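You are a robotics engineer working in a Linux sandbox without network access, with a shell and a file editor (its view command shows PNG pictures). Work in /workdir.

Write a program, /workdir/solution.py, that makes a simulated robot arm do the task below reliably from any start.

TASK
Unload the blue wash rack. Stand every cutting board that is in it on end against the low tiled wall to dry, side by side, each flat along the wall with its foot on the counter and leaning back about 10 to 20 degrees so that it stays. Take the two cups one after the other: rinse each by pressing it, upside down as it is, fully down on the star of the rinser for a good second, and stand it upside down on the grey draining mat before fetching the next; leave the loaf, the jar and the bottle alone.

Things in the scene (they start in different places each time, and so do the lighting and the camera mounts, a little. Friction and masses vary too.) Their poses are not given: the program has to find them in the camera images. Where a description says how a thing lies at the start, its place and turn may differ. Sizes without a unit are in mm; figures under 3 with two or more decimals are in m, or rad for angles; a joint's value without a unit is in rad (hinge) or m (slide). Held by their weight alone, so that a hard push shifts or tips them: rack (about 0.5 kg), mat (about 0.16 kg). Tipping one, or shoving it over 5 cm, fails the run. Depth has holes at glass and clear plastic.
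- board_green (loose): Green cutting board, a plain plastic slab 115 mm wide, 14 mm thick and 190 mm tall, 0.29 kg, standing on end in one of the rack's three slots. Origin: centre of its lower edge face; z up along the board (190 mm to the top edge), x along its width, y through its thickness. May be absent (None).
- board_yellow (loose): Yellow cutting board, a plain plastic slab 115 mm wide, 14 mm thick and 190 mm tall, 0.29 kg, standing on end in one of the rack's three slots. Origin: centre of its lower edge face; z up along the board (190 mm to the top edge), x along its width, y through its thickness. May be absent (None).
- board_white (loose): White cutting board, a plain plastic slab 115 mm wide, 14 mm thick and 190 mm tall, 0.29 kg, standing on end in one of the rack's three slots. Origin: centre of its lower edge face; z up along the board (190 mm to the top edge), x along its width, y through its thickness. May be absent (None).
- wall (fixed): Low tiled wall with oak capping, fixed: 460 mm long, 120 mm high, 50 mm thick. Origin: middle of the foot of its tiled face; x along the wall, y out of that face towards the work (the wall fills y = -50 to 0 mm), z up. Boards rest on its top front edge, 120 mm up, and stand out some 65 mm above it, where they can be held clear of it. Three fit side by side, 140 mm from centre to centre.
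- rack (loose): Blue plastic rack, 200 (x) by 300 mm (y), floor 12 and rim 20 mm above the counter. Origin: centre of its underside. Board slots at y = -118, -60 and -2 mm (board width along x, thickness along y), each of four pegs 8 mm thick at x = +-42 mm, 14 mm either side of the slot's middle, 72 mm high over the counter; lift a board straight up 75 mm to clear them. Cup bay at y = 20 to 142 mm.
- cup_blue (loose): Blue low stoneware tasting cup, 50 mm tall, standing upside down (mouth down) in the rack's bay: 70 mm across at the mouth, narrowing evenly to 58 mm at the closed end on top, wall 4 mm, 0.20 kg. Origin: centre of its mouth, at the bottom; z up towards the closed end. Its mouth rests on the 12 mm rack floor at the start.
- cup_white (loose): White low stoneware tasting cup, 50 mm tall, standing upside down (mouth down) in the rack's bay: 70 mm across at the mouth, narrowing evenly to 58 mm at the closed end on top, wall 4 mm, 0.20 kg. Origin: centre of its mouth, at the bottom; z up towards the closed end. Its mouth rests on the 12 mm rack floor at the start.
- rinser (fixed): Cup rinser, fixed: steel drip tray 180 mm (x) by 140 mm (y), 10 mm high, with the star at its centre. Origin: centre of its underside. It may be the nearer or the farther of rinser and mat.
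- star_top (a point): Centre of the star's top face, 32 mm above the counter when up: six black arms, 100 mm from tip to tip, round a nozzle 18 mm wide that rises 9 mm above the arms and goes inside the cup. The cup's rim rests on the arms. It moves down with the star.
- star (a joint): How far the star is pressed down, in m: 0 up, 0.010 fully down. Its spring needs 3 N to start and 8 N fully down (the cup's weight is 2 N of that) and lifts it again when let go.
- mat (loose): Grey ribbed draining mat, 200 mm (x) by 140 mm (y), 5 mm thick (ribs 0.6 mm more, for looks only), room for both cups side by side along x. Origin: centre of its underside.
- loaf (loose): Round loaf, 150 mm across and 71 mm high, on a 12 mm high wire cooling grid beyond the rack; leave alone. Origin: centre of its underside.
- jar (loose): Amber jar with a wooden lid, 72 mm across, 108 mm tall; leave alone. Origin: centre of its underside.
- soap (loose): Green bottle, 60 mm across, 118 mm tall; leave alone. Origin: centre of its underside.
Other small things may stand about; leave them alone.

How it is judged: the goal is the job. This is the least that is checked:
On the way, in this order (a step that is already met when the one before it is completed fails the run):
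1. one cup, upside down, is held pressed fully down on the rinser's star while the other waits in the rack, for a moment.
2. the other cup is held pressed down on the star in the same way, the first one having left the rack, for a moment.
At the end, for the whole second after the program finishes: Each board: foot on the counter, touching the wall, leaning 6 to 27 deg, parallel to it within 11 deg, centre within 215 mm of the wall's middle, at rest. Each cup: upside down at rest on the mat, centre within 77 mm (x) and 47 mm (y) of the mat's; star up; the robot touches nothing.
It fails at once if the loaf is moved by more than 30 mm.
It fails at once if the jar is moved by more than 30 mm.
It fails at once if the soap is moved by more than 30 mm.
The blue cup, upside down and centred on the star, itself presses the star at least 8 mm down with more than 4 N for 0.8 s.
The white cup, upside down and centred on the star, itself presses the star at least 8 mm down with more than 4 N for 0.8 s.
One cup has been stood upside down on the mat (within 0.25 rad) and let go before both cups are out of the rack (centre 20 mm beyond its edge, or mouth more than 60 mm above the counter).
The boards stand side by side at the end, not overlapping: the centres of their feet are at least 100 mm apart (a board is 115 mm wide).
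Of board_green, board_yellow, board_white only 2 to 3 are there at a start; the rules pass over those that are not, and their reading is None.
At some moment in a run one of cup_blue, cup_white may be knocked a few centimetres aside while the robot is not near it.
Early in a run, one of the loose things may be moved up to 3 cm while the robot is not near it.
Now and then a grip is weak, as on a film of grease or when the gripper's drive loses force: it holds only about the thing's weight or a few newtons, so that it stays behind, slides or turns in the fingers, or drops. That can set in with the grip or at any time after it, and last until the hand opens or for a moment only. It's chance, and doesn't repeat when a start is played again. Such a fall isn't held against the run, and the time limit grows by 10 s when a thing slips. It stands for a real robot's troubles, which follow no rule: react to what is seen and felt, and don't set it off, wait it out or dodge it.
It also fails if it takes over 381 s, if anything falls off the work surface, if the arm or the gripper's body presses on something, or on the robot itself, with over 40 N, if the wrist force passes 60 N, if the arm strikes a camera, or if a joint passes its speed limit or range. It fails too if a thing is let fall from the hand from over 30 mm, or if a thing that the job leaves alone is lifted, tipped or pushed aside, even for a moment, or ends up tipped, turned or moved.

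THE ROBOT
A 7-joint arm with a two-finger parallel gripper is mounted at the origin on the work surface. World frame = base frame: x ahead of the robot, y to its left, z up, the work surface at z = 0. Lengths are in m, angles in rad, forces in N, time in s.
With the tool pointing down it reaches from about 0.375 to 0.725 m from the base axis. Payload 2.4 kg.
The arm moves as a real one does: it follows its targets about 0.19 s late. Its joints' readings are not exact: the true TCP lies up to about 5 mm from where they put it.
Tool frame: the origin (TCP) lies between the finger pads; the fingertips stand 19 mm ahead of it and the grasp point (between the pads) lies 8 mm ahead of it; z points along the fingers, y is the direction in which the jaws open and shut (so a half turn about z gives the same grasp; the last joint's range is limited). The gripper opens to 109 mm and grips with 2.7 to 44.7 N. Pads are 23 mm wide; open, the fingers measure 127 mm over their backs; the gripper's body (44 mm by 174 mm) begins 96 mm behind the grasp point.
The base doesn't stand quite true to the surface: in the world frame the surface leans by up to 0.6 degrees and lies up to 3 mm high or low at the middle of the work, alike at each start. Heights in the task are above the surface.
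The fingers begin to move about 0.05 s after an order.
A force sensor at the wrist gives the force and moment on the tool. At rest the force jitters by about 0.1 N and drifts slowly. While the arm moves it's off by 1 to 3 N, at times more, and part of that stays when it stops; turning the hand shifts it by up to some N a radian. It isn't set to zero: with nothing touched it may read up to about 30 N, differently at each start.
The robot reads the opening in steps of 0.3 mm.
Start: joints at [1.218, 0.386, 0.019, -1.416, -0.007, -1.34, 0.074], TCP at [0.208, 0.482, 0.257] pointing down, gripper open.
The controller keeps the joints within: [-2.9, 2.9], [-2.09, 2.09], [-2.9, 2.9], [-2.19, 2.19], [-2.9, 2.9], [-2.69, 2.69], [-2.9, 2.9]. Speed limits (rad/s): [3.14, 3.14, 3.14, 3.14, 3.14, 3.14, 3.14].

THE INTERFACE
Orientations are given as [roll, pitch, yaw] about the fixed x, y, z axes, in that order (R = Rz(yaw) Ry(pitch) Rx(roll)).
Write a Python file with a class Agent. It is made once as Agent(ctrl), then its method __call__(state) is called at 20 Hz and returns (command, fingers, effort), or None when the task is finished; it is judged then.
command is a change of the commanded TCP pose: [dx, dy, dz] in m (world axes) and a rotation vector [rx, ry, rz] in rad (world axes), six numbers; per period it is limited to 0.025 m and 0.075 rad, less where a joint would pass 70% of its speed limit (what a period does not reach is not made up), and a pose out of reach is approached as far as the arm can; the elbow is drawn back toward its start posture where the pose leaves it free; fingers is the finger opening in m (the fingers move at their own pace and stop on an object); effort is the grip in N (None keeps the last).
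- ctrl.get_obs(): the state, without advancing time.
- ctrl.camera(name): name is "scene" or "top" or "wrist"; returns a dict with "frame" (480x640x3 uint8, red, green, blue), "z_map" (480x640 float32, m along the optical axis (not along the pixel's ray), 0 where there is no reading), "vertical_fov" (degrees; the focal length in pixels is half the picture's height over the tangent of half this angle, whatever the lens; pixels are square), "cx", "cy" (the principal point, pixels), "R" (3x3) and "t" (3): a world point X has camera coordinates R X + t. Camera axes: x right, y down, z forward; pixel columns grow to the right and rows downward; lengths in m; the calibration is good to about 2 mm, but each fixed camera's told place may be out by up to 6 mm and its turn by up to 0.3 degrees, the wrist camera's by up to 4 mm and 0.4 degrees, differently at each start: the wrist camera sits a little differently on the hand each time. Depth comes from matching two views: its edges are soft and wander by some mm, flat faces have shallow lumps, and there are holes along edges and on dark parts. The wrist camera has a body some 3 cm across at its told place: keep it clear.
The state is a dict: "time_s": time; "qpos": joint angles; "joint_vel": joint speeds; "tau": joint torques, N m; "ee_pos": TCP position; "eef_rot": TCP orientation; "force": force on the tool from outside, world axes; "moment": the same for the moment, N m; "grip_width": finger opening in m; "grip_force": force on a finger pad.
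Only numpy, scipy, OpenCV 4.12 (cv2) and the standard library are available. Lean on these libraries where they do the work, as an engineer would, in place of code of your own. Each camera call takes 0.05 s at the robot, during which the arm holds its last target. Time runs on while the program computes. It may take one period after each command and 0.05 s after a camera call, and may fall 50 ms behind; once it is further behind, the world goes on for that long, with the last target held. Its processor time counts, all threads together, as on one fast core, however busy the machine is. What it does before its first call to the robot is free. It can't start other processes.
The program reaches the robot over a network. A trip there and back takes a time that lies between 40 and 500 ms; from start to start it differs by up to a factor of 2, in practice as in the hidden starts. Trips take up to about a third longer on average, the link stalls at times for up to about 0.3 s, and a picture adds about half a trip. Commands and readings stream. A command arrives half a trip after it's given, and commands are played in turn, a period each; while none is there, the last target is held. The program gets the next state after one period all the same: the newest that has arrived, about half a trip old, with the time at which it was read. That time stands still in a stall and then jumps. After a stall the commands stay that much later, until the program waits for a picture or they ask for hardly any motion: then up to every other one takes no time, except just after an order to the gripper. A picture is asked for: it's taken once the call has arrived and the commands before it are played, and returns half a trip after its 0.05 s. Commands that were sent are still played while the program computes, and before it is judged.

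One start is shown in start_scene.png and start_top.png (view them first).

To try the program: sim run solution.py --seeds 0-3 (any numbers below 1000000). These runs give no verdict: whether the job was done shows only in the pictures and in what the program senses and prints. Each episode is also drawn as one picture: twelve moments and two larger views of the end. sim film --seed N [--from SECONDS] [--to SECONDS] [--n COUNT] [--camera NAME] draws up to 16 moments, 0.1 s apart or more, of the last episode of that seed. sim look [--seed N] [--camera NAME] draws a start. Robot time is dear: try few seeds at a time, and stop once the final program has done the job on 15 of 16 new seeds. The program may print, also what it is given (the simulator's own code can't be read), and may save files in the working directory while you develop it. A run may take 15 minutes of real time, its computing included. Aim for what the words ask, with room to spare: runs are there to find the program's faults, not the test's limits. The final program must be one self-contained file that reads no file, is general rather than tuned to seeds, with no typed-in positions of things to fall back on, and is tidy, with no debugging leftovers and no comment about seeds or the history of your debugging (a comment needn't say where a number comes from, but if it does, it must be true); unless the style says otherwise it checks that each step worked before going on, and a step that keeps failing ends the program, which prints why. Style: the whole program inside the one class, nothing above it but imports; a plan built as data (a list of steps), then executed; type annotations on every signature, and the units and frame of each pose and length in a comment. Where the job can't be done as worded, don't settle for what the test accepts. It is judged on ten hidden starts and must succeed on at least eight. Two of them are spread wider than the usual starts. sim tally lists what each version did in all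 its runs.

View /workdir/start_scene.png

View /workdir/start_top.png

```bash
cd /workdir; ls -la; sim --help; sim run --help; sim film --help; sim look --help; nproc; python3 -V
```

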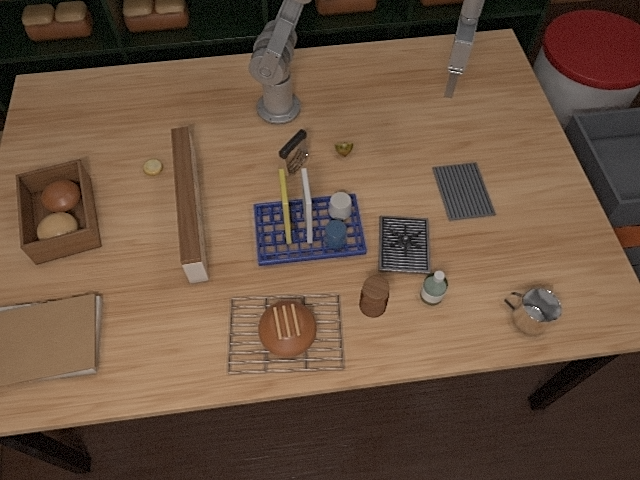

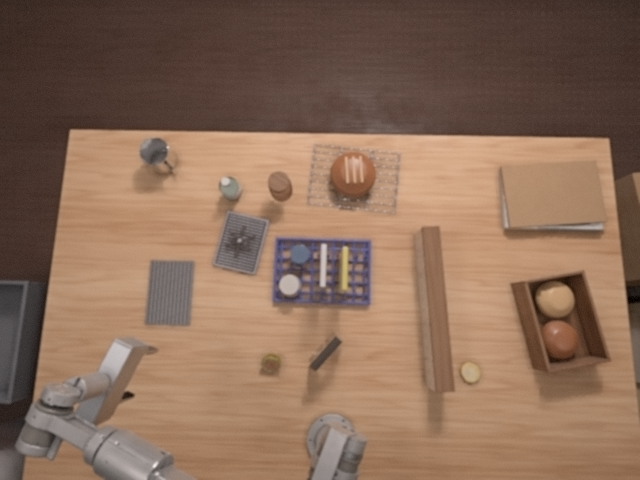

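```text
total 828
drwxr-xr-x  3 agent agent   4096 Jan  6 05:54 .
drwxr-xr-x 23 root  root    4096 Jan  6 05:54 ..
drwxr-xr-x  2 agent agent   4096 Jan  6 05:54 pics
-rw-r--r--  1 agent agent 464802 Jan  1  1970 start_scene.png
-rw-r--r--  1 agent agent 365782 Jan  1  1970 start_top.png
usage: sim [-h] {run,look,film,tally} ...

positional arguments:
  {run,look,film,tally}

options:
  -h, --help            show this help message and exit
usage: sim run [-h] [--seeds SEEDS] [--film] program

positional arguments:
  program

options:
  -h, --help     show this help message and exit
  --seeds SEEDS
  --film
usage: sim film [-h] [--seed SEED] [--from START] [--to STOP] [--n N]
                [--camera CAMERA]

options:
  -h, --help       show this help message and exit
  --seed SEED
  --from START
  --to STOP
  --n N
  --camera CAMERA
usage: sim look [-h] [--seed SEED] [--camera CAMERA]

options:
  -h, --help       show this help message and exit
  --seed SEED
  --camera CAMERA
4
Python 3.13.15
```

```bash
cd /workdir; mkdir -p data; cat > cap.py <<'E'
import numpy as np, pickle, os, time
class Agent:
    def __init__(s, ctrl):
        s.c=ctrl
    def __call__(s, st):
        d={n:s.c.camera(n) for n in ("scene","top","wrist")}
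        d['top2']=s.c.camera('top'); d['scene2']=s.c.camera('scene')
        d['st']=st
        n=len(os.listdir('/workdir/data'))
        fn='/workdir/data/c_%d.pkl'%(time.time_ns())
        pickle.dump(d,open(fn,'wb'))
        print(fn, st, s.c.get_obs()['time_s'])
        return None
E
time sim run cap.py --seeds 0-1; ls data pics; sim tally
```

```bash
cd /workdir; time sim look --seed 2 --camera top; ls pics; python3 -c "import cv2,scipy,matplotlib;print('ok')"; pip list 2>/dev/null
```

```text
seed 0: ran (3.54 s)
  peaks (forces smoothed over 0.04 s; joint_speed as a share of its limit): {'wrist_N': 0.04, 'joint_speed': 0.0}
  printed:
    /workdir/data/c_1799215522447840360.pkl {'time_s': 0.0, 'qpos': array([ 1.2156455 ,  0.38571764,  0.02207449, -1.41923956, -0.00470162,
           -1.33785522,  0.07530287]), 'joint_vel': array([-0.0007185 , -0.00084393, -0.00070516, -0.00036906,  0.0012204 ,
            0.00213584,  0.00018913]), 'tau': array([  0.15394447, -24.23766616,  -0.97570026,   8.43129967,
            -0.37517988,  -0.02554104,   0.04869239]), 'ee_pos': array([0.20712435, 0.4818785 , 0.25625464]), 'eef_rot': array([-3.13795714e+00,  1.40576343e-03,  1.16189093e+00]), 'force': array([  5.22629378,   9.88502091, -16.54720833]), 'moment': array([ 0.23414137, -0.30679403, -0.11126067]), 'grip_force': 0.0, 'grip_width': 0.10888500000000001} 2.1083
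seed 1: ran (4.58 s)
  peaks (forces smoothed over 0.04 s; joint_speed as a share of its limit): {'wrist_N': 0.04, 'joint_speed': 0.0}
  printed:
    /workdir/data/c_1799215526095641587.pkl {'time_s': 0.0, 'qpos': array([ 1.2156819 ,  0.385751  ,  0.02202373, -1.41927579, -0.00469134,
           -1.33775894,  0.07523093]), 'joint_vel': array([-0.00056293, -0.00044883,  0.00132462,  0.00055132,  0.00135395,
            0.00132828,  0.00049393]), 'tau': array([ 1.59906083e-01, -2.41933061e+01, -9.54374747e-01,  8.48410540e+00,
           -3.35664474e-01, -8.50365867e-03,  4.79978299e-02]), 'ee_pos': array([0.20713039, 0.48189096, 0.25622598]), 'eef_rot': array([-3.13796337e+00,  1.37867320e-03,  1.16194979e+00]), 'force': array([ 1.42786258, -9.53769663, -4.26999776]), 'moment': array([-0.10057425,  0.03013937, -0.11806208]), 'grip_force': 0.0, 'grip_width': 0.10888500000000001} 3.0833
2 run
data:
c_1799215522447840360.pkl
c_1799215526095641587.pkl

pics:
version 1, cap.py: 2 runs, on seeds 0-1; peak wrist force 0 N, highest fall 0 mm, largest shift of a thing to be left alone 0 mm
The program as it stands hasn't run.

real	0m30.975s
user	0m0.096s
sys	0m0.040s
```

```text
picture: /workdir/pics/look_1.png
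look_1.png

real	0m7.823s
user	0m0.087s
sys	0m0.023s
Traceback (most recent call last):
  File "<string>", line 1, in <module>
    import cv2,scipy,matplotlib;print('ok')
    ^^^^^^^^^^^^^^^^^^^^^^^^^^^
ModuleNotFoundError: No module named 'matplotlib'
```

```bash
cd /workdir; time sim run cap.py --seeds 2-15 | grep -E "^seed|workdir" | cut -c1-60 > caplog; cat caplog | head -8
python3 - <<'E'
import re,os,glob
fs=sorted(glob.glob('data/c_*'))
os.rename(fs[0],'data/s0.pkl');os.rename(fs[1],'data/s1.pkl')
t=open('caplog').read()
for s,f in re.findall(r'seed (\d+):.*\n\s+(\S+pkl)',t): os.rename(f,'data/s%s.pkl'%s)
import pickle,cv2,numpy as np
for cam in('top','scene'):
  for k in range(0,16,8):
    ims=[pickle.load(open('data/s%d.pkl'%i,'rb'))[cam]['frame'][...,::-1] for i in range(k,k+8)]+[np.zeros((480,640,3),np.uint8)]
    cv2.imwrite('pics/%s%d.png'%(cam,k),np.vstack([np.hstack(ims[j:j+3]) for j in (0,3,6)]))
d=pickle.load(open('data/s0.pkl','rb'))
for c in('scene','top','wrist'):
  k=d[c];print(c,k['vertical_fov'],k['cx'],k['cy'],k['R'],-k['R'].T@k['t'],k.keys())
E
```

View /workdir/pics/top0.png

View /workdir/pics/scene8.png

```text
seed 2: ran (4.23 s)
    /workdir/data/c_1799215661339315838.pkl {'time_s': 0.0, 
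seed 3: ran (4.17 s)
    /workdir/data/c_1799215661707350022.pkl {'time_s': 0.0, 
seed 4: ran (3.53 s)
    /workdir/data/c_1799215660916984057.pkl {'time_s': 0.0, 
seed 5: ran (4.24 s)
    /workdir/data/c_1799215662898715389.pkl {'time_s': 0.0, 
scene 48.69393901320974 314.8420608367584 251.70805146199626 [[ 0.12029555  0.99272364  0.0053617 ]
 [ 0.85586835 -0.10097219 -0.50724155]
 [-0.5030093   0.06560781 -0.86178725]] [ 1.29959107 -0.03504139  1.28453596] dict_keys(['frame', 'z_map', 'vertical_fov', 'cx', 'cy', 'R', 't'])
top 59.15103571272212 313.89819448926596 236.32458695966383 [[-0.00730799 -0.99997132  0.0019904 ]
 [-0.98025478  0.00677054 -0.19762267]
 [ 0.19760353 -0.00339533 -0.98027614]] [0.34276571 0.04583663 1.296508  ] dict_keys(['frame', 'z_map', 'vertical_fov', 'cx', 'cy', 'R', 't'])
wrist 50.233197177486375 323.17934730812567 246.5605137064523 [[ 0.91681925 -0.39928532 -0.00370136]
 [-0.38529839 -0.88706052  0.25430059]
 [-0.10482183 -0.23172154 -0.96711815]] [0.25673148 0.54205947 0.41458397] dict_keys(['frame', 'z_map', 'vertical_fov', 'cx', 'cy', 'R', 't'])

real	1m17.500s
user	0m0.077s
sys	0m0.046s
```

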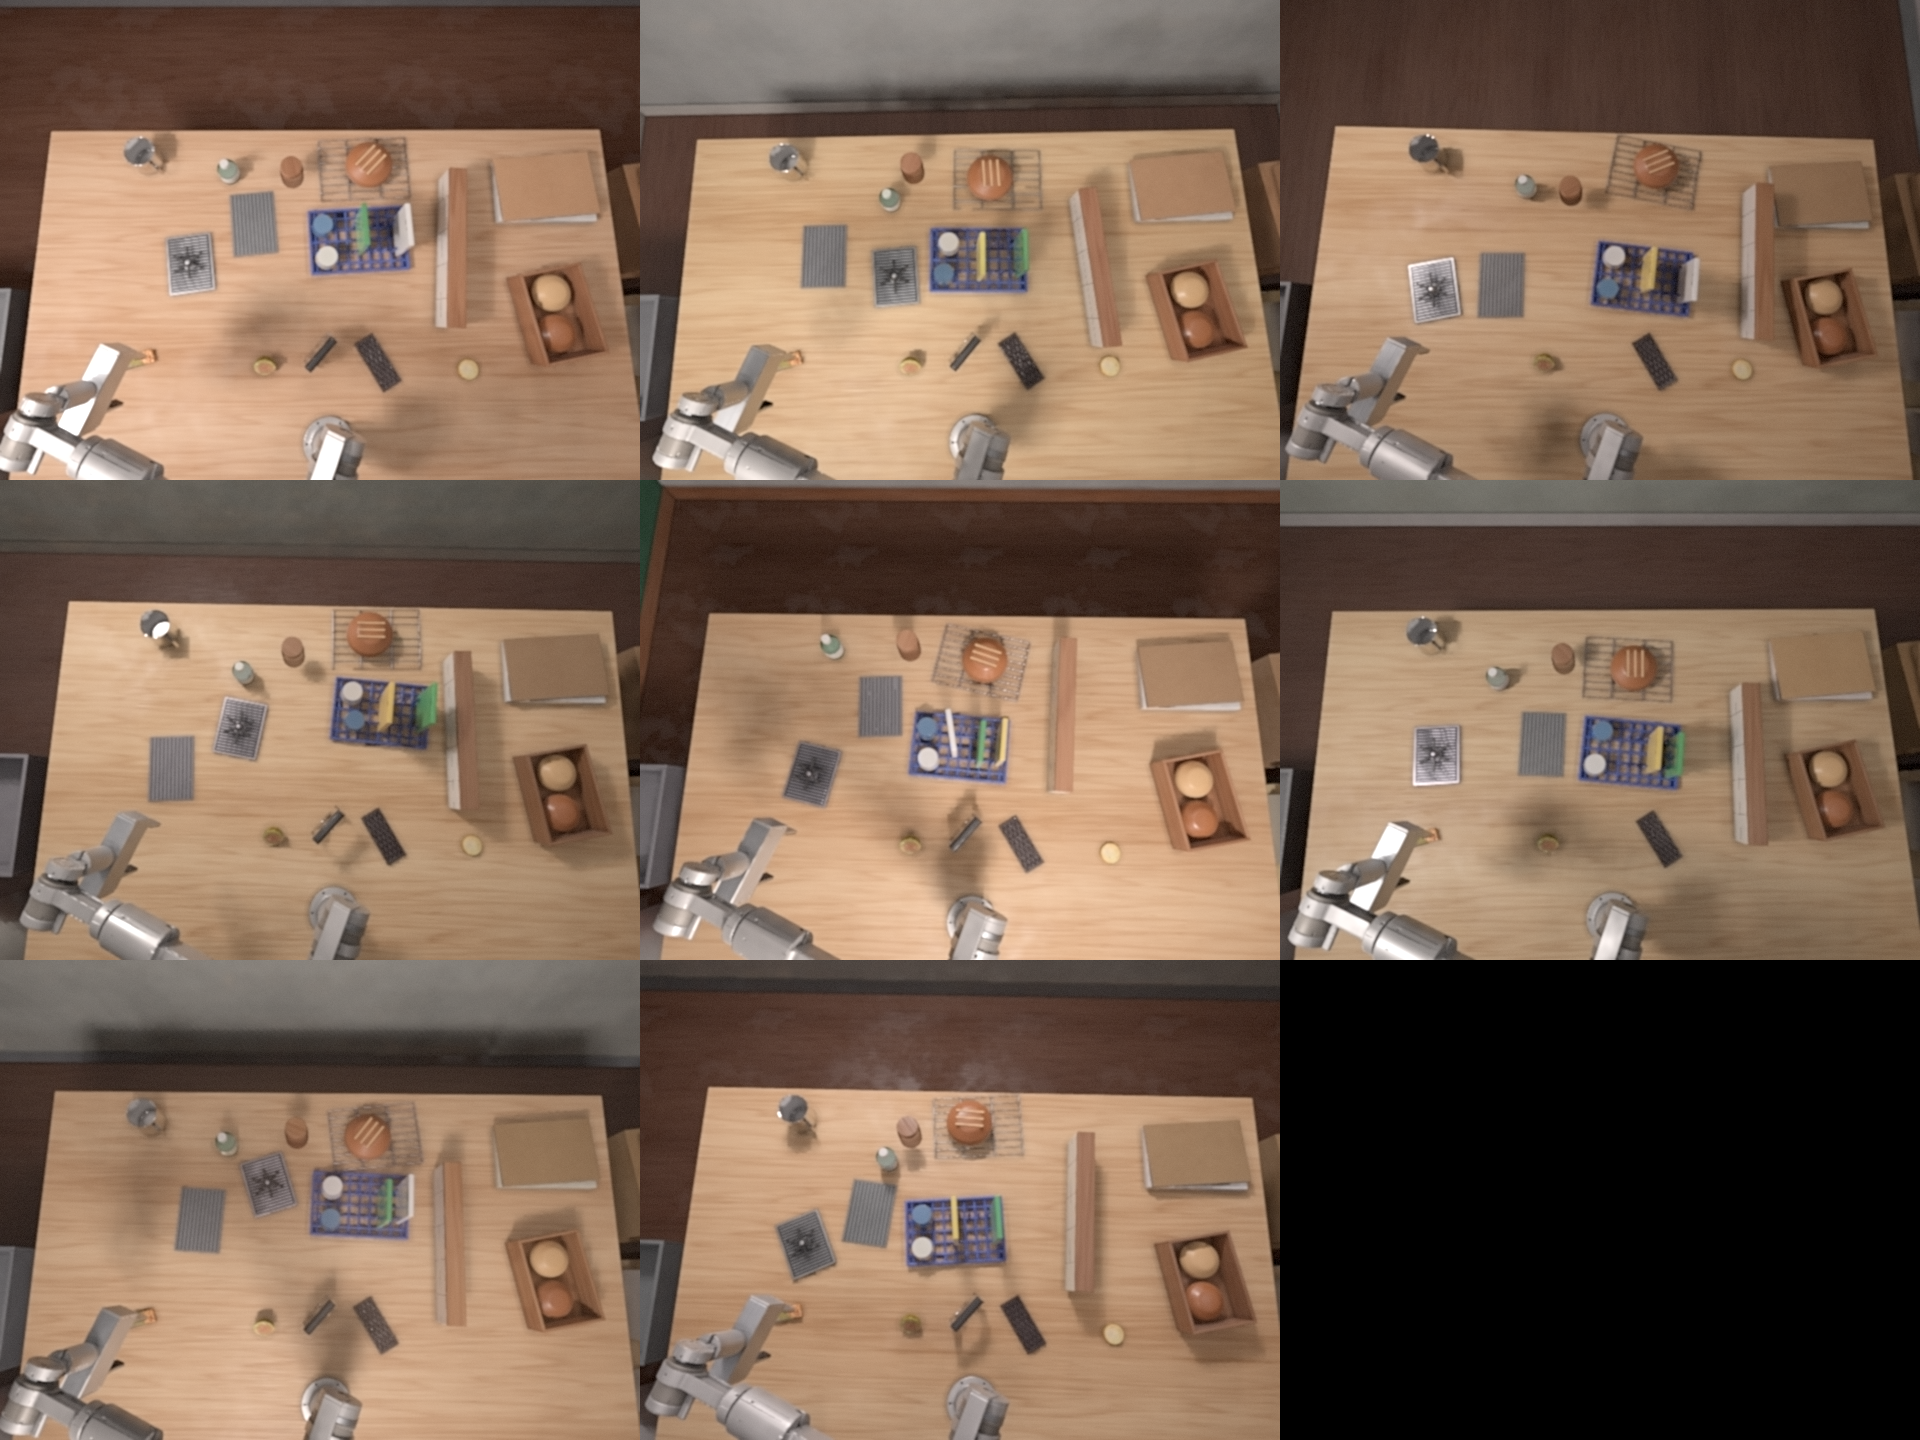

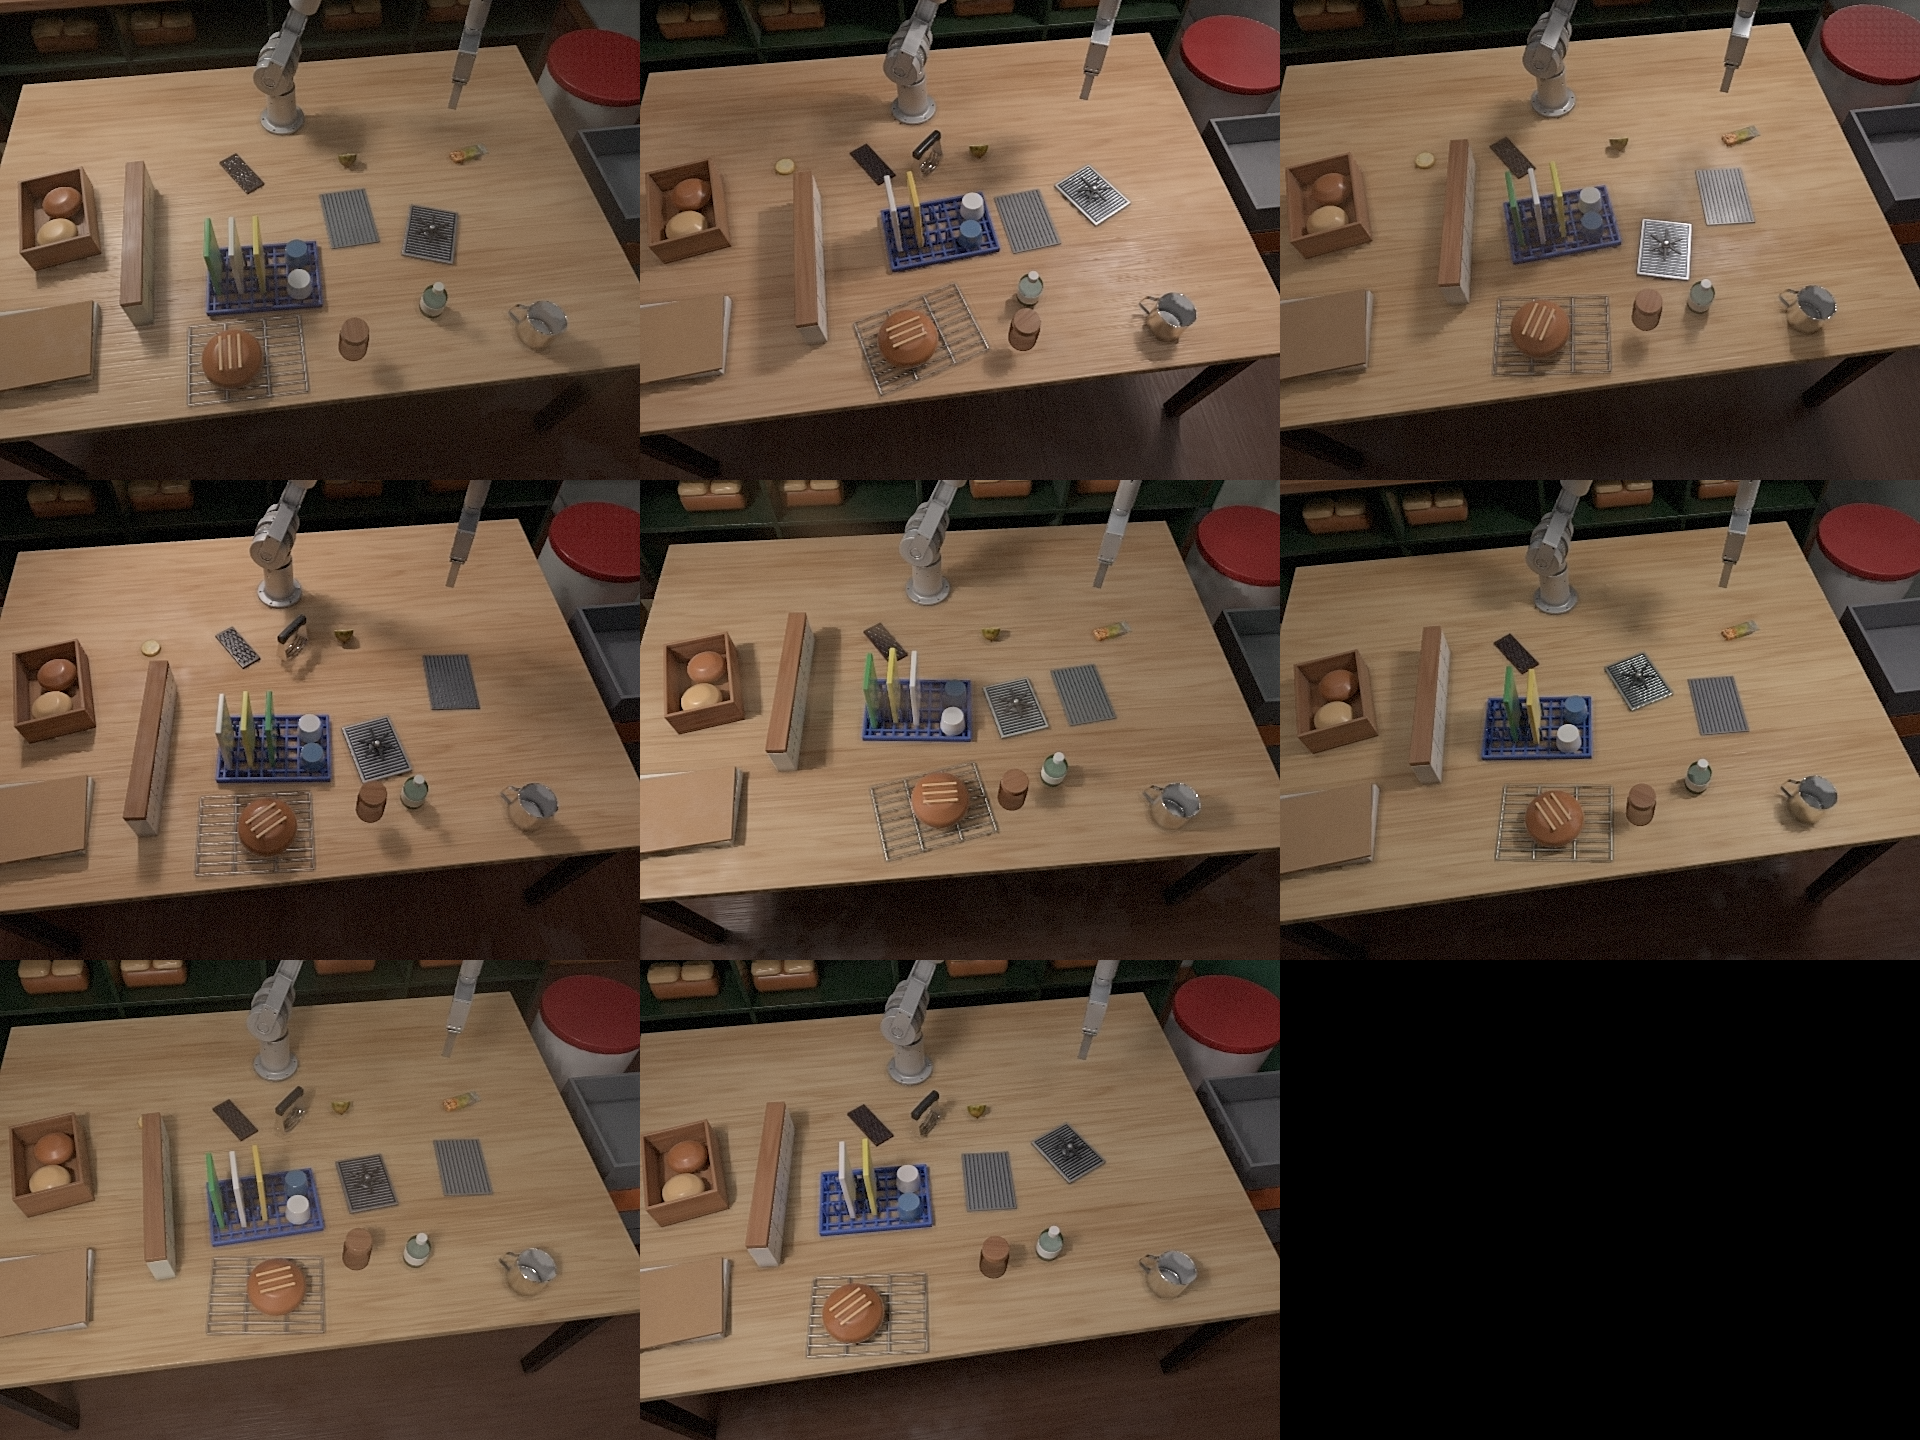

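```bash
cd /workdir; cat > u.py <<'E'
import pickle,cv2,numpy as np
np.set_printoptions(precision=4,suppress=True,linewidth=160)
def load(n): return pickle.load(open('data/%s.pkl'%n,'rb'))
def cloud(k):
    z=k['z_map'];f=240/np.tan(np.radians(k['vertical_fov'])/2)
    v,u=np.mgrid[:480,:640]
    P=np.stack([(u-k['cx'])/f*z,(v-k['cy'])/f*z,z],-1)
    return (P-k['t'])@k['R'], z>0
def hv(k,lo=-0.01,hi=0.2):
    P,ok=cloud(k)
    im=cv2.applyColorMap(np.clip((P[...,2]-lo)/(hi-lo)*255,0,255).astype(np.uint8),cv2.COLORMAP_TURBO);im[~ok]=0
    return im
E
python3 - <<'E'
from u import *
d=load('s4')
cv2.imwrite('pics/a.png',np.vstack([np.hstack([d[c]['frame'][...,::-1],hv(d[c]),hv(d[c],-.02,.03)]) for c in('scene','top','wrist')]))
from scipy.spatial.transform import Rotation as Ro
for i in range(16):
  d=load('s%d'%i);o=[]
  for c in('scene','top','wrist'):
    P,ok=cloud(d[c]);p=P[ok&(abs(P[...,2])<.02)]
    for t in(.01,.006,.004):
      A=np.c_[p[:,:2]-[.5,0],np.ones(len(p))];w=np.linalg.lstsq(A,p[:,2],rcond=None)[0];r=A@w-p[:,2];p=p[abs(r)<t]
    o+=[*w,r.std()]
  st=d['st'];R=Ro.from_euler('xyz',st['eef_rot']).as_matrix();k=d['wrist']
  print(np.array(o),R.T@(-k['R'].T@k['t']-st['ee_pos']),R.T@k['R'][2])
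E
```

View /workdir/pics/a.png

```text
[0.0058 0.0029 0.0073 0.0028 0.0096 0.0007 0.001  0.0026 0.007  0.0025 0.0032 0.0009] [ 0.0747  0.021  -0.1585] [-0.2529 -0.0005  0.9675]
[ 0.0113  0.002  -0.0045  0.0028  0.0085  0.0043 -0.0054  0.0027  0.0122  0.0009  0.0055  0.0012] [ 0.0747  0.021  -0.1585] [-0.253  -0.0006  0.9675]
[ 0.0101  0.0046 -0.0031  0.0028  0.0128 -0.0003  0.0076  0.0026  0.0212 -0.0003  0.0067  0.0017] [ 0.0747  0.0211 -0.1585] [-0.253  -0.0006  0.9675]
[ 0.0112 -0.0025 -0.0053  0.0028  0.0095 -0.004   0.0056  0.0026  0.0155  0.0048  0.0058  0.0017] [ 0.0747  0.021  -0.1585] [-0.253  -0.0005  0.9675]
[ 0.0073  0.0004  0.0065  0.0028  0.0083 -0.0009 -0.0051  0.0027  0.0124  0.0011 -0.0003  0.0014] [ 0.0747  0.021  -0.1585] [-0.253  -0.0006  0.9675]
[ 0.0073 -0.0026 -0.0001  0.0028  0.0097 -0.0003  0.0006  0.0026  0.0133  0.0012  0.0029  0.0009] [ 0.0747  0.021  -0.1585] [-0.2529 -0.0006  0.9675]
[ 0.0117 -0.0005  0.0021  0.0028  0.0106 -0.0052  0.0004  0.0026  0.011   0.0003  0.0069  0.0011] [ 0.0747  0.021  -0.1585] [-0.253  -0.0006  0.9675]
[ 0.0065  0.0005  0.0017  0.0027  0.0135 -0.0016  0.0003  0.0026  0.0132 -0.0025  0.0076  0.0011] [ 0.0747  0.021  -0.1585] [-0.2529 -0.0005  0.9675]
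[ 0.0125 -0.0049 -0.0034  0.0028  0.0098 -0.0006  0.0018  0.0026  0.0158 -0.0029  0.0074  0.0011] [ 0.0747  0.021  -0.1585] [-0.2531 -0.0005  0.9674]
[ 0.0116  0.0036  0.0006  0.0028  0.0106 -0.0009  0.0021  0.0027  0.0196  0.0044  0.0065  0.0016] [ 0.0747  0.0211 -0.1585] [-0.2531 -0.0006  0.9674]
[ 0.013   0.0008  0.0025  0.0028  0.0086  0.0031 -0.0015  0.0027  0.0154  0.0048  0.0018  0.0017] [ 0.0747  0.021  -0.1585] [-0.2529 -0.0005  0.9675]
[ 0.0076 -0.0017  0.0045  0.0028  0.0068 -0.0016  0.0028  0.0027  0.0241  0.0006  0.0065  0.0017] [ 0.0747  0.021  -0.1585] [-0.2529 -0.0005  0.9675]
[ 0.0133 -0.0032 -0.006   0.0028  0.0123  0.0026 -0.0006  0.0026  0.014   0.0018  0.0066  0.0016] [ 0.0747  0.021  -0.1585] [-0.253  -0.0005  0.9675]
[ 0.0127 -0.0018  0.0008  0.0028  0.0134 -0.0004  0.0017  0.0026  0.0206  0.003   0.0076  0.0014] [ 0.0747  0.021  -0.1585] [-0.253  -0.0005  0.9675]
[ 0.0111  0.0037  0.0008  0.0028  0.0095 -0.0017  0.0012  0.0027  0.0152  0.0061  0.0032  0.0015] [ 0.0747  0.021  -0.1585] [-0.253  -0.0004  0.9675]
[ 0.0107  0.0029 -0.0033  0.0028  0.007   0.0015  0.0014  0.0027  0.0103 -0.0043  0.0102  0.0015] [ 0.0747  0.021  -0.1585] [-0.253  -0.0005  0.9675]
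```

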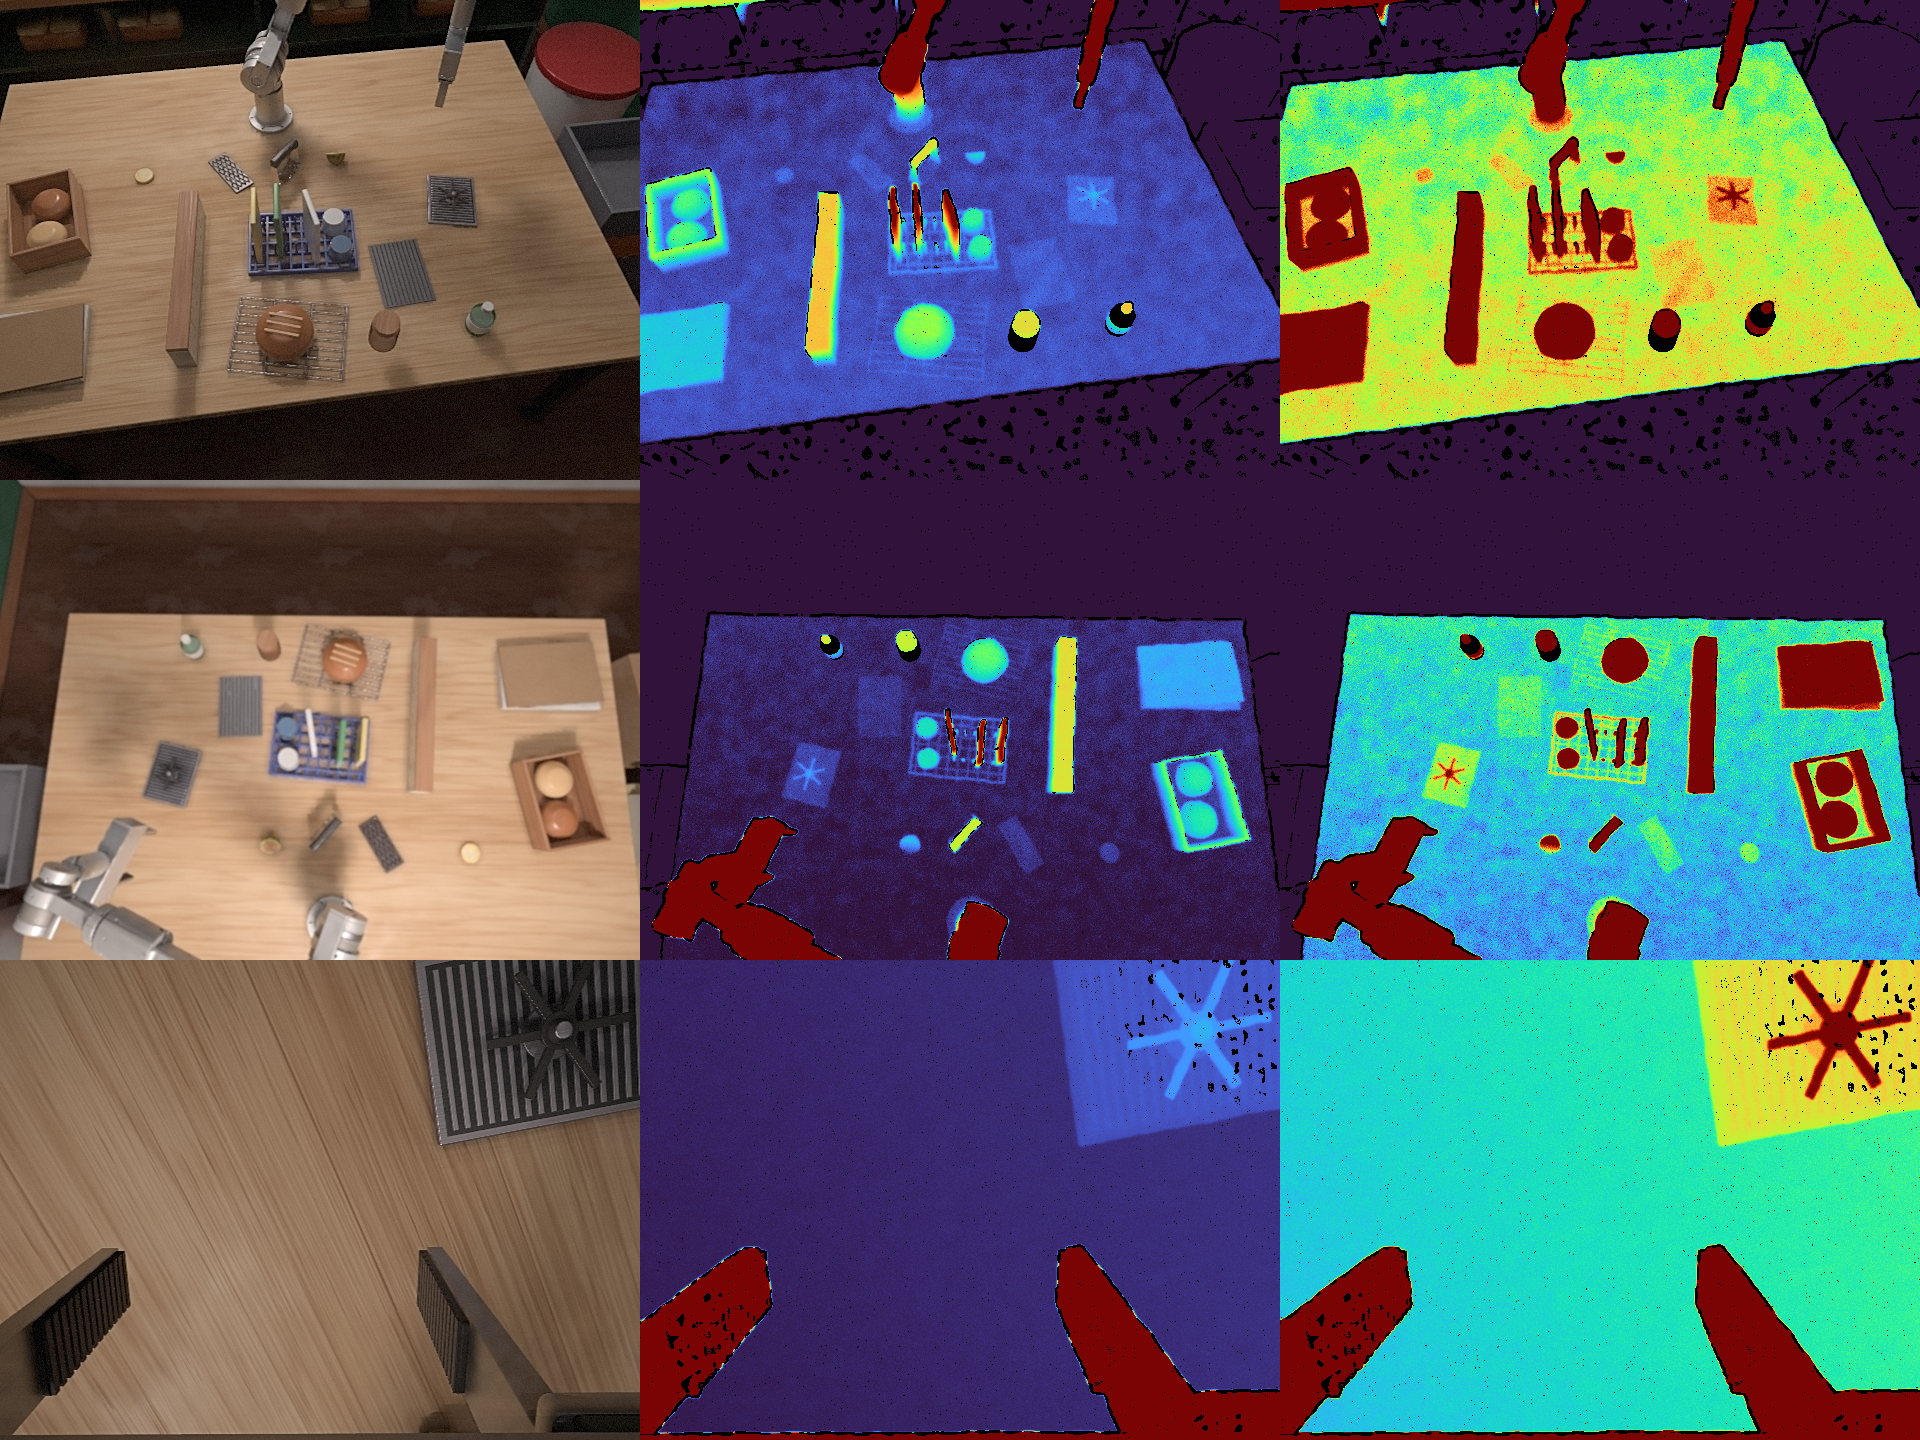

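```bash
cd /workdir; cat > p1.py <<'E'
from u import *
from scipy import ndimage as ni
from scipy.spatial.transform import Rotation as Ro
def view(k):
    P,ok=cloud(k);p=P[::4,::4][ok[::4,::4]];q=p[abs(p[:,2])<.025]
    A=np.c_[q[:,:2],np.ones(len(q))];w=np.array([0,0,np.median(q[:,2])])
    for t in(.012,.006,.004,.004):
      m=abs(A@w-q[:,2])<t;w=np.linalg.lstsq(A[m],q[m,2],rcond=None)[0]
    h=P[...,2]-P[...,:2]@w[:2]-w[2];h[~ok]=np.nan
    return P,h,cv2.cvtColor(cv2.GaussianBlur(k['frame'],(5,5),0),cv2.COLOR_RGB2HSV)
def blobs(P,h,m,close=3,n=150):
    L,N=ni.label(cv2.morphologyEx(m.astype(np.uint8),cv2.MORPH_CLOSE,np.ones((close,close))))
    for i in np.flatnonzero(np.bincount(L[m])>n):
        s=(L==i)&m;c,(a,b),t=cv2.minAreaRect(P[s][:,:2].astype(np.float32))
        if a<b:a,b,t=b,a,t+90
        yield np.array([*c,a,b,(t+90)%180-90,*np.percentile(h[s],[50,98])])
for i in range(16):
  d=load('s%d'%i);print(i)
  for c in('top','scene'):
    P,h,H=view(d[c])
    print('  counter',np.median(H[abs(h)<.003],0))
    for b in blobs(P,h,abs(h-.12)<.012):
        if b[2]>.4 and b[3]<.1:print('  wall',b)
    for b in blobs(P,h,(abs(H[...,0]-115.)<15)&(H[...,1]>70)&(h>-.01)&(h<.04),9):print('  rack',b)
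    for b in blobs(P,h,(H[...,1]<55)&(h>-.01)&(h<.05),3):
        if .15<b[2]<.3 and b[3]>.1:print('  grey',b)
  st=d['st'];R=Ro.from_euler('xyz',st['eef_rot']).as_matrix();P,ok=cloud(d['wrist']);T=(P[ok]-st['ee_pos'])@R
  o=[]
  for s in(-1,1):
    f=T[(T[:,2]>-.02)&(T[:,2]<.035)&(abs(T[:,0])<.03)&(abs(T[:,1]*s-.058)<.02)]
    o+=[*np.percentile(f[:,0],[2,98]),np.median(f[:,1]),np.percentile(f[:,2],99)]
  print('  fing',np.array(o)*1e3)
E
python3 p1.py > o; for k in wall rack grey fing counter; do grep $k o; done
```

```text
  wall [ 0.553  -0.3631  0.4606  0.056  -4.6528  0.1194  0.1246]
  wall [ 0.541  -0.3638  0.4624  0.0562 -4.9708  0.119   0.1249]
  wall [ 0.4876 -0.3593  0.4618  0.057   4.3159  0.1197  0.1249]
  wall [ 0.4907 -0.3678  0.4681  0.0546  4.0721  0.1199  0.1257]
  wall [ 0.5282 -0.4485  0.4563  0.0584 -3.7857  0.1191  0.1246]
  wall [ 0.5145 -0.4455  0.4702  0.0584 -3.2344  0.1194  0.125 ]
  wall [ 0.5391 -0.3684  0.4528  0.0541  0.8129  0.1192  0.1244]
  wall [ 0.5348 -0.3697  0.468   0.0553  0.377   0.1191  0.1245]
  wall [ 0.5974 -0.2642  0.4596  0.0551 -3.6748  0.1192  0.1247]
  wall [ 0.6015 -0.2654  0.4578  0.054  -4.174   0.1186  0.124 ]
  wall [ 0.4372 -0.4039  0.4569  0.0563 -1.9502  0.1186  0.1241]
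  wall [ 0.4383 -0.4129  0.4684  0.0582 -1.6565  0.1193  0.1256]
  wall [ 0.4616 -0.3552  0.4572  0.0573 -0.1007  0.1193  0.1247]
  wall [ 0.4667 -0.3553  0.468   0.0553 -0.5935  0.1191  0.1244]
  wall [ 0.5515 -0.3076  0.4585  0.0558 -2.052   0.1192  0.1247]
  wall [ 0.5437 -0.305   0.4668  0.0538 -2.8307  0.1194  0.1249]
  wall [ 0.4719 -0.4284  0.4548  0.0577  2.0452  0.1193  0.1248]
  wall [-0.576  -0.7477  0.4692  0.0351 88.6611  0.1186  0.1311]
  wall [ 0.4767 -0.4272  0.4673  0.0538  2.44    0.1196  0.1252]
  wall [ 0.5625 -0.3125  0.4566  0.056   2.2688  0.1193  0.1245]
  wall [ 0.5541 -0.3121  0.465   0.0526  2.1051  0.1191  0.1245]
  wall [ 0.464  -0.2926  0.4573  0.0541 -3.4526  0.1192  0.1246]
  wall [ 0.4678 -0.2882  0.4681  0.0523 -3.4567  0.1191  0.1247]
  wall [ 0.5717 -0.3639  0.4557  0.0524 -4.2322  0.119   0.1245]
  wall [ 0.5716 -0.3704  0.4634  0.0562 -4.3516  0.1187  0.1244]
  wall [ 0.4133 -0.3964  0.4562  0.0557 -3.1276  0.1194  0.1245]
  wall [ 0.4146 -0.4012  0.4708  0.0557 -3.0392  0.1193  0.1251]
  wall [ 0.4188 -0.3791  0.4612  0.0558 -2.1917  0.1195  0.1247]
  wall [-0.5842 -0.7189  0.454   0.0383 89.2527  0.118   0.1313]
  wall [ 0.4139 -0.3823  0.4636  0.054  -2.1413  0.1181  0.1242]
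  wall [ 0.5007 -0.3506  0.4569  0.0567  3.4289  0.1197  0.1249]
  wall [ 0.4994 -0.3535  0.467   0.0539  3.39    0.1195  0.1251]
  wall [ 0.4338 -0.4097  0.4547  0.0574 -4.2484  0.1199  0.1253]
  wall [ 0.4284 -0.4101  0.4696  0.0574 -4.522   0.1187  0.1246]
  rack [  0.5972  -0.1963   0.174    0.1208 -10.1359   0.0104   0.0295]
  rack [ 0.6148 -0.0073  0.1318  0.1179  2.0564  0.0086  0.0353]
  rack [  0.5199  -0.1614   0.0933   0.0672 -87.6323   0.0114   0.0357]
  rack [  0.6137  -0.0898   0.2874   0.1327 -87.3601   0.0113   0.0243]
  rack [0.527  0.117  0.1869 0.0425 6.9579 0.0083 0.0338]
  rack [ 0.5306 -0.0233  0.2915  0.2005 88.1164  0.0113  0.0348]
  rack [ 0.4899  0.0262  0.1871  0.0211 -7.5969  0.0085  0.033 ]
  rack [ 0.4557 -0.2011  0.1637  0.1119 -9.8834  0.009   0.0208]
  rack [ 0.4674 -0.1031  0.2924  0.2066 83.4736  0.0116  0.0339]
  rack [ 0.5981 -0.1389  0.2945  0.2001 85.3544  0.0114  0.0328]
  rack [ 0.5243  0.0641  0.123   0.0249 -6.3221  0.0083  0.027 ]
  rack [ 0.4802 -0.0691  0.2945  0.2016 84.4137  0.0116  0.034 ]
  rack [ 0.6248 -0.1847  0.2475  0.1622 40.2498  0.0116  0.0282]
  rack [ 0.542  -0.0038  0.1019  0.0812  8.3801  0.0082  0.0163]
  rack [  0.5247   0.1509   0.1155   0.1074 -86.2611   0.0097   0.0353]
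  rack [  0.4903   0.0676   0.2928   0.2015 -86.3619   0.0127   0.0367]
  rack [ 0.613   0.0288  0.1821  0.0256 -3.8563  0.0069  0.0328]
  rack [0.5285 0.1715 0.104  0.0161 4.8518 0.006  0.0128]
  rack [  0.4948   0.0357   0.294    0.2032 -83.3409   0.0108   0.035 ]
  rack [ 0.5912  0.0305  0.1873  0.1159 -5.9111  0.0083  0.0312]
  rack [ 0.5917 -0.0583  0.2889  0.1999 85.3514  0.0113  0.0344]
  rack [ 0.5458 -0.0617  0.2961  0.0819 85.4439  0.0107  0.0224]
  rack [ 0.5119 -0.0969  0.2953  0.2033 82.5831  0.0107  0.0355]
  rack [ 0.5416 -0.0047  0.1908  0.149   1.5305  0.0089  0.0247]
  rack [ 0.4827 -0.1816  0.0838  0.05   87.5394  0.0093  0.0249]
  rack [  0.5537  -0.0739   0.2908   0.197  -86.2323   0.0128   0.032 ]
  rack [ 0.4975 -0.1425  0.299   0.2026 87.4906  0.0119  0.0352]
  grey [0.6468 0.2313 0.1995 0.1372 5.5298 0.005  0.0109]
  grey [0.5206 0.4234 0.1824 0.1441 7.0837 0.0113 0.031 ]
  grey [0.5055 0.4266 0.1909 0.1528 6.813  0.0124 0.031 ]
  grey [0.6349 0.2333 0.2034 0.1445 5.1131 0.0048 0.0114]
  grey [0.5457 0.4699 0.1964 0.1377 0.1096 0.0048 0.0111]
  grey [0.4767 0.2428 0.1798 0.1398 4.148  0.0117 0.0309]
  grey [0.4756 0.2381 0.1966 0.1508 3.248  0.0117 0.0306]
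  grey [0.5494 0.4616 0.2095 0.1447 0.9383 0.0059 0.0124]
  grey [ 0.5308 -0.0148  0.2467  0.1485 81.4537  0.0075  0.0474]
  grey [0.4503 0.3272 0.1929 0.1352 1.0311 0.005  0.0109]
  grey [ 0.4315  0.5312  0.1854  0.1478 11.5977  0.0115  0.0318]
  grey [ 0.4237  0.5347  0.1793  0.1373 12.1542  0.0116  0.0314]
  grey [0.443  0.3343 0.1957 0.1359 1.2173 0.0053 0.0118]
  grey [ 0.4488 -0.0558  0.2475  0.2052 75.4883  0.0084  0.0466]
  grey [ 0.5416  0.3004  0.1822  0.1434 -9.3951  0.0117  0.0313]
  grey [0.4118 0.5065 0.1967 0.1374 3.6471 0.0052 0.0111]
  grey [0.4099 0.5127 0.1998 0.1413 2.4022 0.0039 0.0109]
  grey [  0.5453   0.3019   0.1872   0.1344 -10.5259   0.0116   0.0324]
  grey [0.6381 0.2985 0.1975 0.1351 2.0623 0.0047 0.0107]
  grey [  0.4176   0.5004   0.1767   0.1375 -13.057    0.0115   0.0332]
  grey [  0.4149   0.4996   0.1846   0.1384 -12.3531   0.0115   0.0298]
  grey [0.6346 0.3004 0.1999 0.1379 2.6656 0.0044 0.0108]
  grey [ 0.5102  0.2074  0.1975  0.1389 -2.8187  0.0046  0.0103]
  grey [0.4793 0.5326 0.1866 0.1503 2.3422 0.0111 0.0324]
  grey [0.4749 0.5305 0.1875 0.1481 2.1668 0.011  0.0293]
  grey [ 0.5067  0.2049  0.2021  0.141  -2.6015  0.0051  0.0115]
  grey [ 0.6431  0.184   0.1795  0.1354 18.3222  0.0115  0.0321]
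  grey [ 0.5279  0.3939  0.1942  0.1362 -2.7491  0.0049  0.0108]
  grey [ 0.5328  0.3953  0.2027  0.1377 -2.8488  0.0049  0.0108]
  grey [ 0.6463  0.185   0.1871  0.1456 16.4149  0.012   0.0328]
  grey [ 0.5414  0.3283  0.1974  0.1363 -6.4835  0.0048  0.0106]
  grey [ 0.4385  0.5186  0.1786  0.1391 23.7387  0.0119  0.0308]
  grey [ 0.4391  0.5276  0.1687  0.1249 26.8897  0.0137  0.034 ]
  grey [ 0.5487  0.3328  0.2095  0.135  -6.6691  0.0053  0.0119]
  grey [  0.5176   0.377    0.1809   0.144  -19.8634   0.0117   0.0311]
  grey [0.4308 0.1545 0.1972 0.1379 2.8951 0.0048 0.0108]
  grey [0.4348 0.155  0.2031 0.1395 1.9445 0.0046 0.0111]
  grey [  0.5231   0.3764   0.183    0.1399 -20.2882   0.0118   0.0322]
  grey [0.4912 0.2856 0.1932 0.1352 6.4469 0.0049 0.0106]
  grey [ 0.4265  0.4961  0.1861  0.1469 28.0179  0.0116  0.0314]
  grey [ 0.4126  0.4992  0.1883  0.1527 28.5629  0.011   0.0325]
  grey [0.4821 0.289  0.2006 0.1401 5.6769 0.0052 0.0112]
  grey [  0.4735   0.0964   0.2079   0.2052 -88.5036   0.014    0.0488]
  grey [  0.6024   0.2521   0.1808   0.1361 -14.9067   0.0119   0.0313]
  grey [ 0.4455  0.4628  0.1946  0.1358 -3.7794  0.0052  0.0109]
  grey [ 0.4474  0.469   0.2119  0.1453 -3.9523  0.0049  0.0115]
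  grey [  0.6052   0.2604   0.1919   0.1457 -14.8704   0.0118   0.0313]
  grey [ 0.6119  0.2192  0.179   0.1361 11.1401  0.0126  0.032 ]
  grey [ 0.4065  0.4733  0.1916  0.1341 -2.9957  0.0054  0.0112]
  grey [ 0.4106  0.4687  0.1968  0.136  -4.1461  0.0051  0.0112]
  grey [ 0.5703 -0.0356  0.2842  0.2064 78.39    0.0075  0.0467]
  grey [ 0.616   0.2147  0.1915  0.1394 11.1769  0.0116  0.0315]
  grey [ 0.4927  0.2262  0.1835  0.1472 10.6581  0.0114  0.0314]
  grey [0.4603 0.4311 0.1986 0.1412 6.0339 0.0051 0.0113]
  grey [0.4612 0.4269 0.2019 0.1412 6.0439 0.005  0.0114]
  grey [ 0.4921  0.2238  0.1854  0.1465 10.3194  0.0118  0.0308]
  grey [ 0.5016  0.4322  0.2022  0.1445 -2.7562  0.0046  0.0106]
  grey [ 0.3871  0.2181  0.1857  0.1466 18.7474  0.0113  0.0307]
  grey [ 0.3831  0.2136  0.1775  0.1447 19.9842  0.0122  0.0313]
  grey [ 0.4983  0.4264  0.2026  0.1394 -2.3429  0.0053  0.0117]
  grey [  0.5013  -0.0148   0.2181   0.1869 -17.9134   0.008    0.0472]
  grey [  0.871   -0.2347   0.2386   0.1169 -30.8022   0.001    0.0085]
  grey [0.4993 0.2212 0.1836 0.1419 5.0129 0.0108 0.0322]
  grey [ 0.4711  0.5115  0.1982  0.1425 -4.3741  0.0049  0.0107]
  grey [ 0.4729  0.5104  0.2023  0.1378 -4.3933  0.0057  0.0123]
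  grey [0.5033 0.22   0.1753 0.1337 4.7887 0.0115 0.0306]
  grey [ 0.4715  0.1804  0.1979  0.1397 -4.5409  0.0054  0.0115]
  grey [ 0.4049  0.4312  0.1822  0.1437 26.0139  0.0119  0.0317]
  grey [ 0.4044  0.4341  0.1815  0.1475 25.4556  0.0119  0.0306]
  grey [ 0.4715  0.1817  0.2055  0.1415 -4.5575  0.0048  0.0104]
  fing [-15.5329   9.6829 -51.5792  23.0498 -18.017    9.8917  57.8479  23.8111]
  fing [-15.6688  10.3065 -55.4746  24.5681 -17.2341  10.3361  54.3513  27.8735]
  fing [-15.9868   9.1835 -52.2396  23.4881 -16.2512   8.8225  57.9701  22.3121]
  fing [-15.2082  12.1454 -52.4234  27.0223 -15.1087  12.0459  56.9052  29.134 ]
  fing [-12.4348  12.3096 -52.8399  23.768  -12.4428  12.6437  56.8358  25.9625]
  fing [-11.293   15.1859 -51.5626  25.3221 -15.9643  14.7255  57.8961  27.9599]
  fing [-12.4539  11.6193 -51.6214  22.3589 -14.0281  11.5626  57.7323  22.944 ]
  fing [-13.9048  11.4759 -53.6614  23.9556 -12.5621  11.9551  55.6562  30.1578]
  fing [-15.3005  11.2775 -54.244   22.8375 -15.6802  10.5586  55.6308  27.3644]
  fing [-12.1615  12.1637 -51.0071  24.3464 -15.0261  11.9386  58.269   23.7606]
  fing [-15.4554   9.5782 -55.3939  23.5295 -15.7467   9.668   55.0208  25.3823]
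  fing [-15.5166   8.8297 -51.4273  23.1808 -17.3718   8.675   58.5185  25.7692]
  fing [-13.4732  13.1748 -53.3087  23.5424 -14.1045  12.8942  56.5154  25.6614]
  fing [-14.3997  12.0369 -50.7695  24.3075 -14.5659  11.9512  58.7711  24.0343]
  fing [-14.6396  10.3681 -52.076   22.1696 -16.4648  10.1955  57.557   26.0825]
  fing [-12.3239  12.9275 -56.1182  21.4314 -15.6168  12.3848  53.167   25.9683]
  counter [ 13.  92. 198.]
  counter [ 14.  91. 148.]
  counter [ 15.  93. 200.]
  counter [ 15.  96. 149.]
  counter [ 14.  98. 166.]
  counter [ 15. 104. 152.]
  counter [ 15.  92. 181.]
  counter [ 16. 100. 149.]
  counter [ 14.  93. 205.]
  counter [ 14.  97. 147.]
  counter [ 15.  85. 165.]
  counter [ 16.  90. 146.]
  counter [ 14.  91. 184.]
  counter [ 14.  95. 148.]
  counter [ 14.  95. 182.]
  counter [ 15. 104. 145.]
  counter [ 14.  91. 181.]
  counter [ 15.  94. 144.]
  counter [ 13.  98. 186.]
  counter [ 14.  97. 154.]
  counter [ 14.  97. 172.]
  counter [ 15.  98. 149.]
  counter [ 14.  96. 215.]
  counter [ 14. 102. 151.]
  counter [ 14.  89. 186.]
  counter [ 15.  97. 145.]
  counter [ 14.  92. 172.]
  counter [ 16.  96. 147.]
  counter [ 14.  91. 155.]
  counter [ 16.  98. 143.]
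  counter [ 15.  87. 183.]
  counter [ 15.  93. 144.]
```

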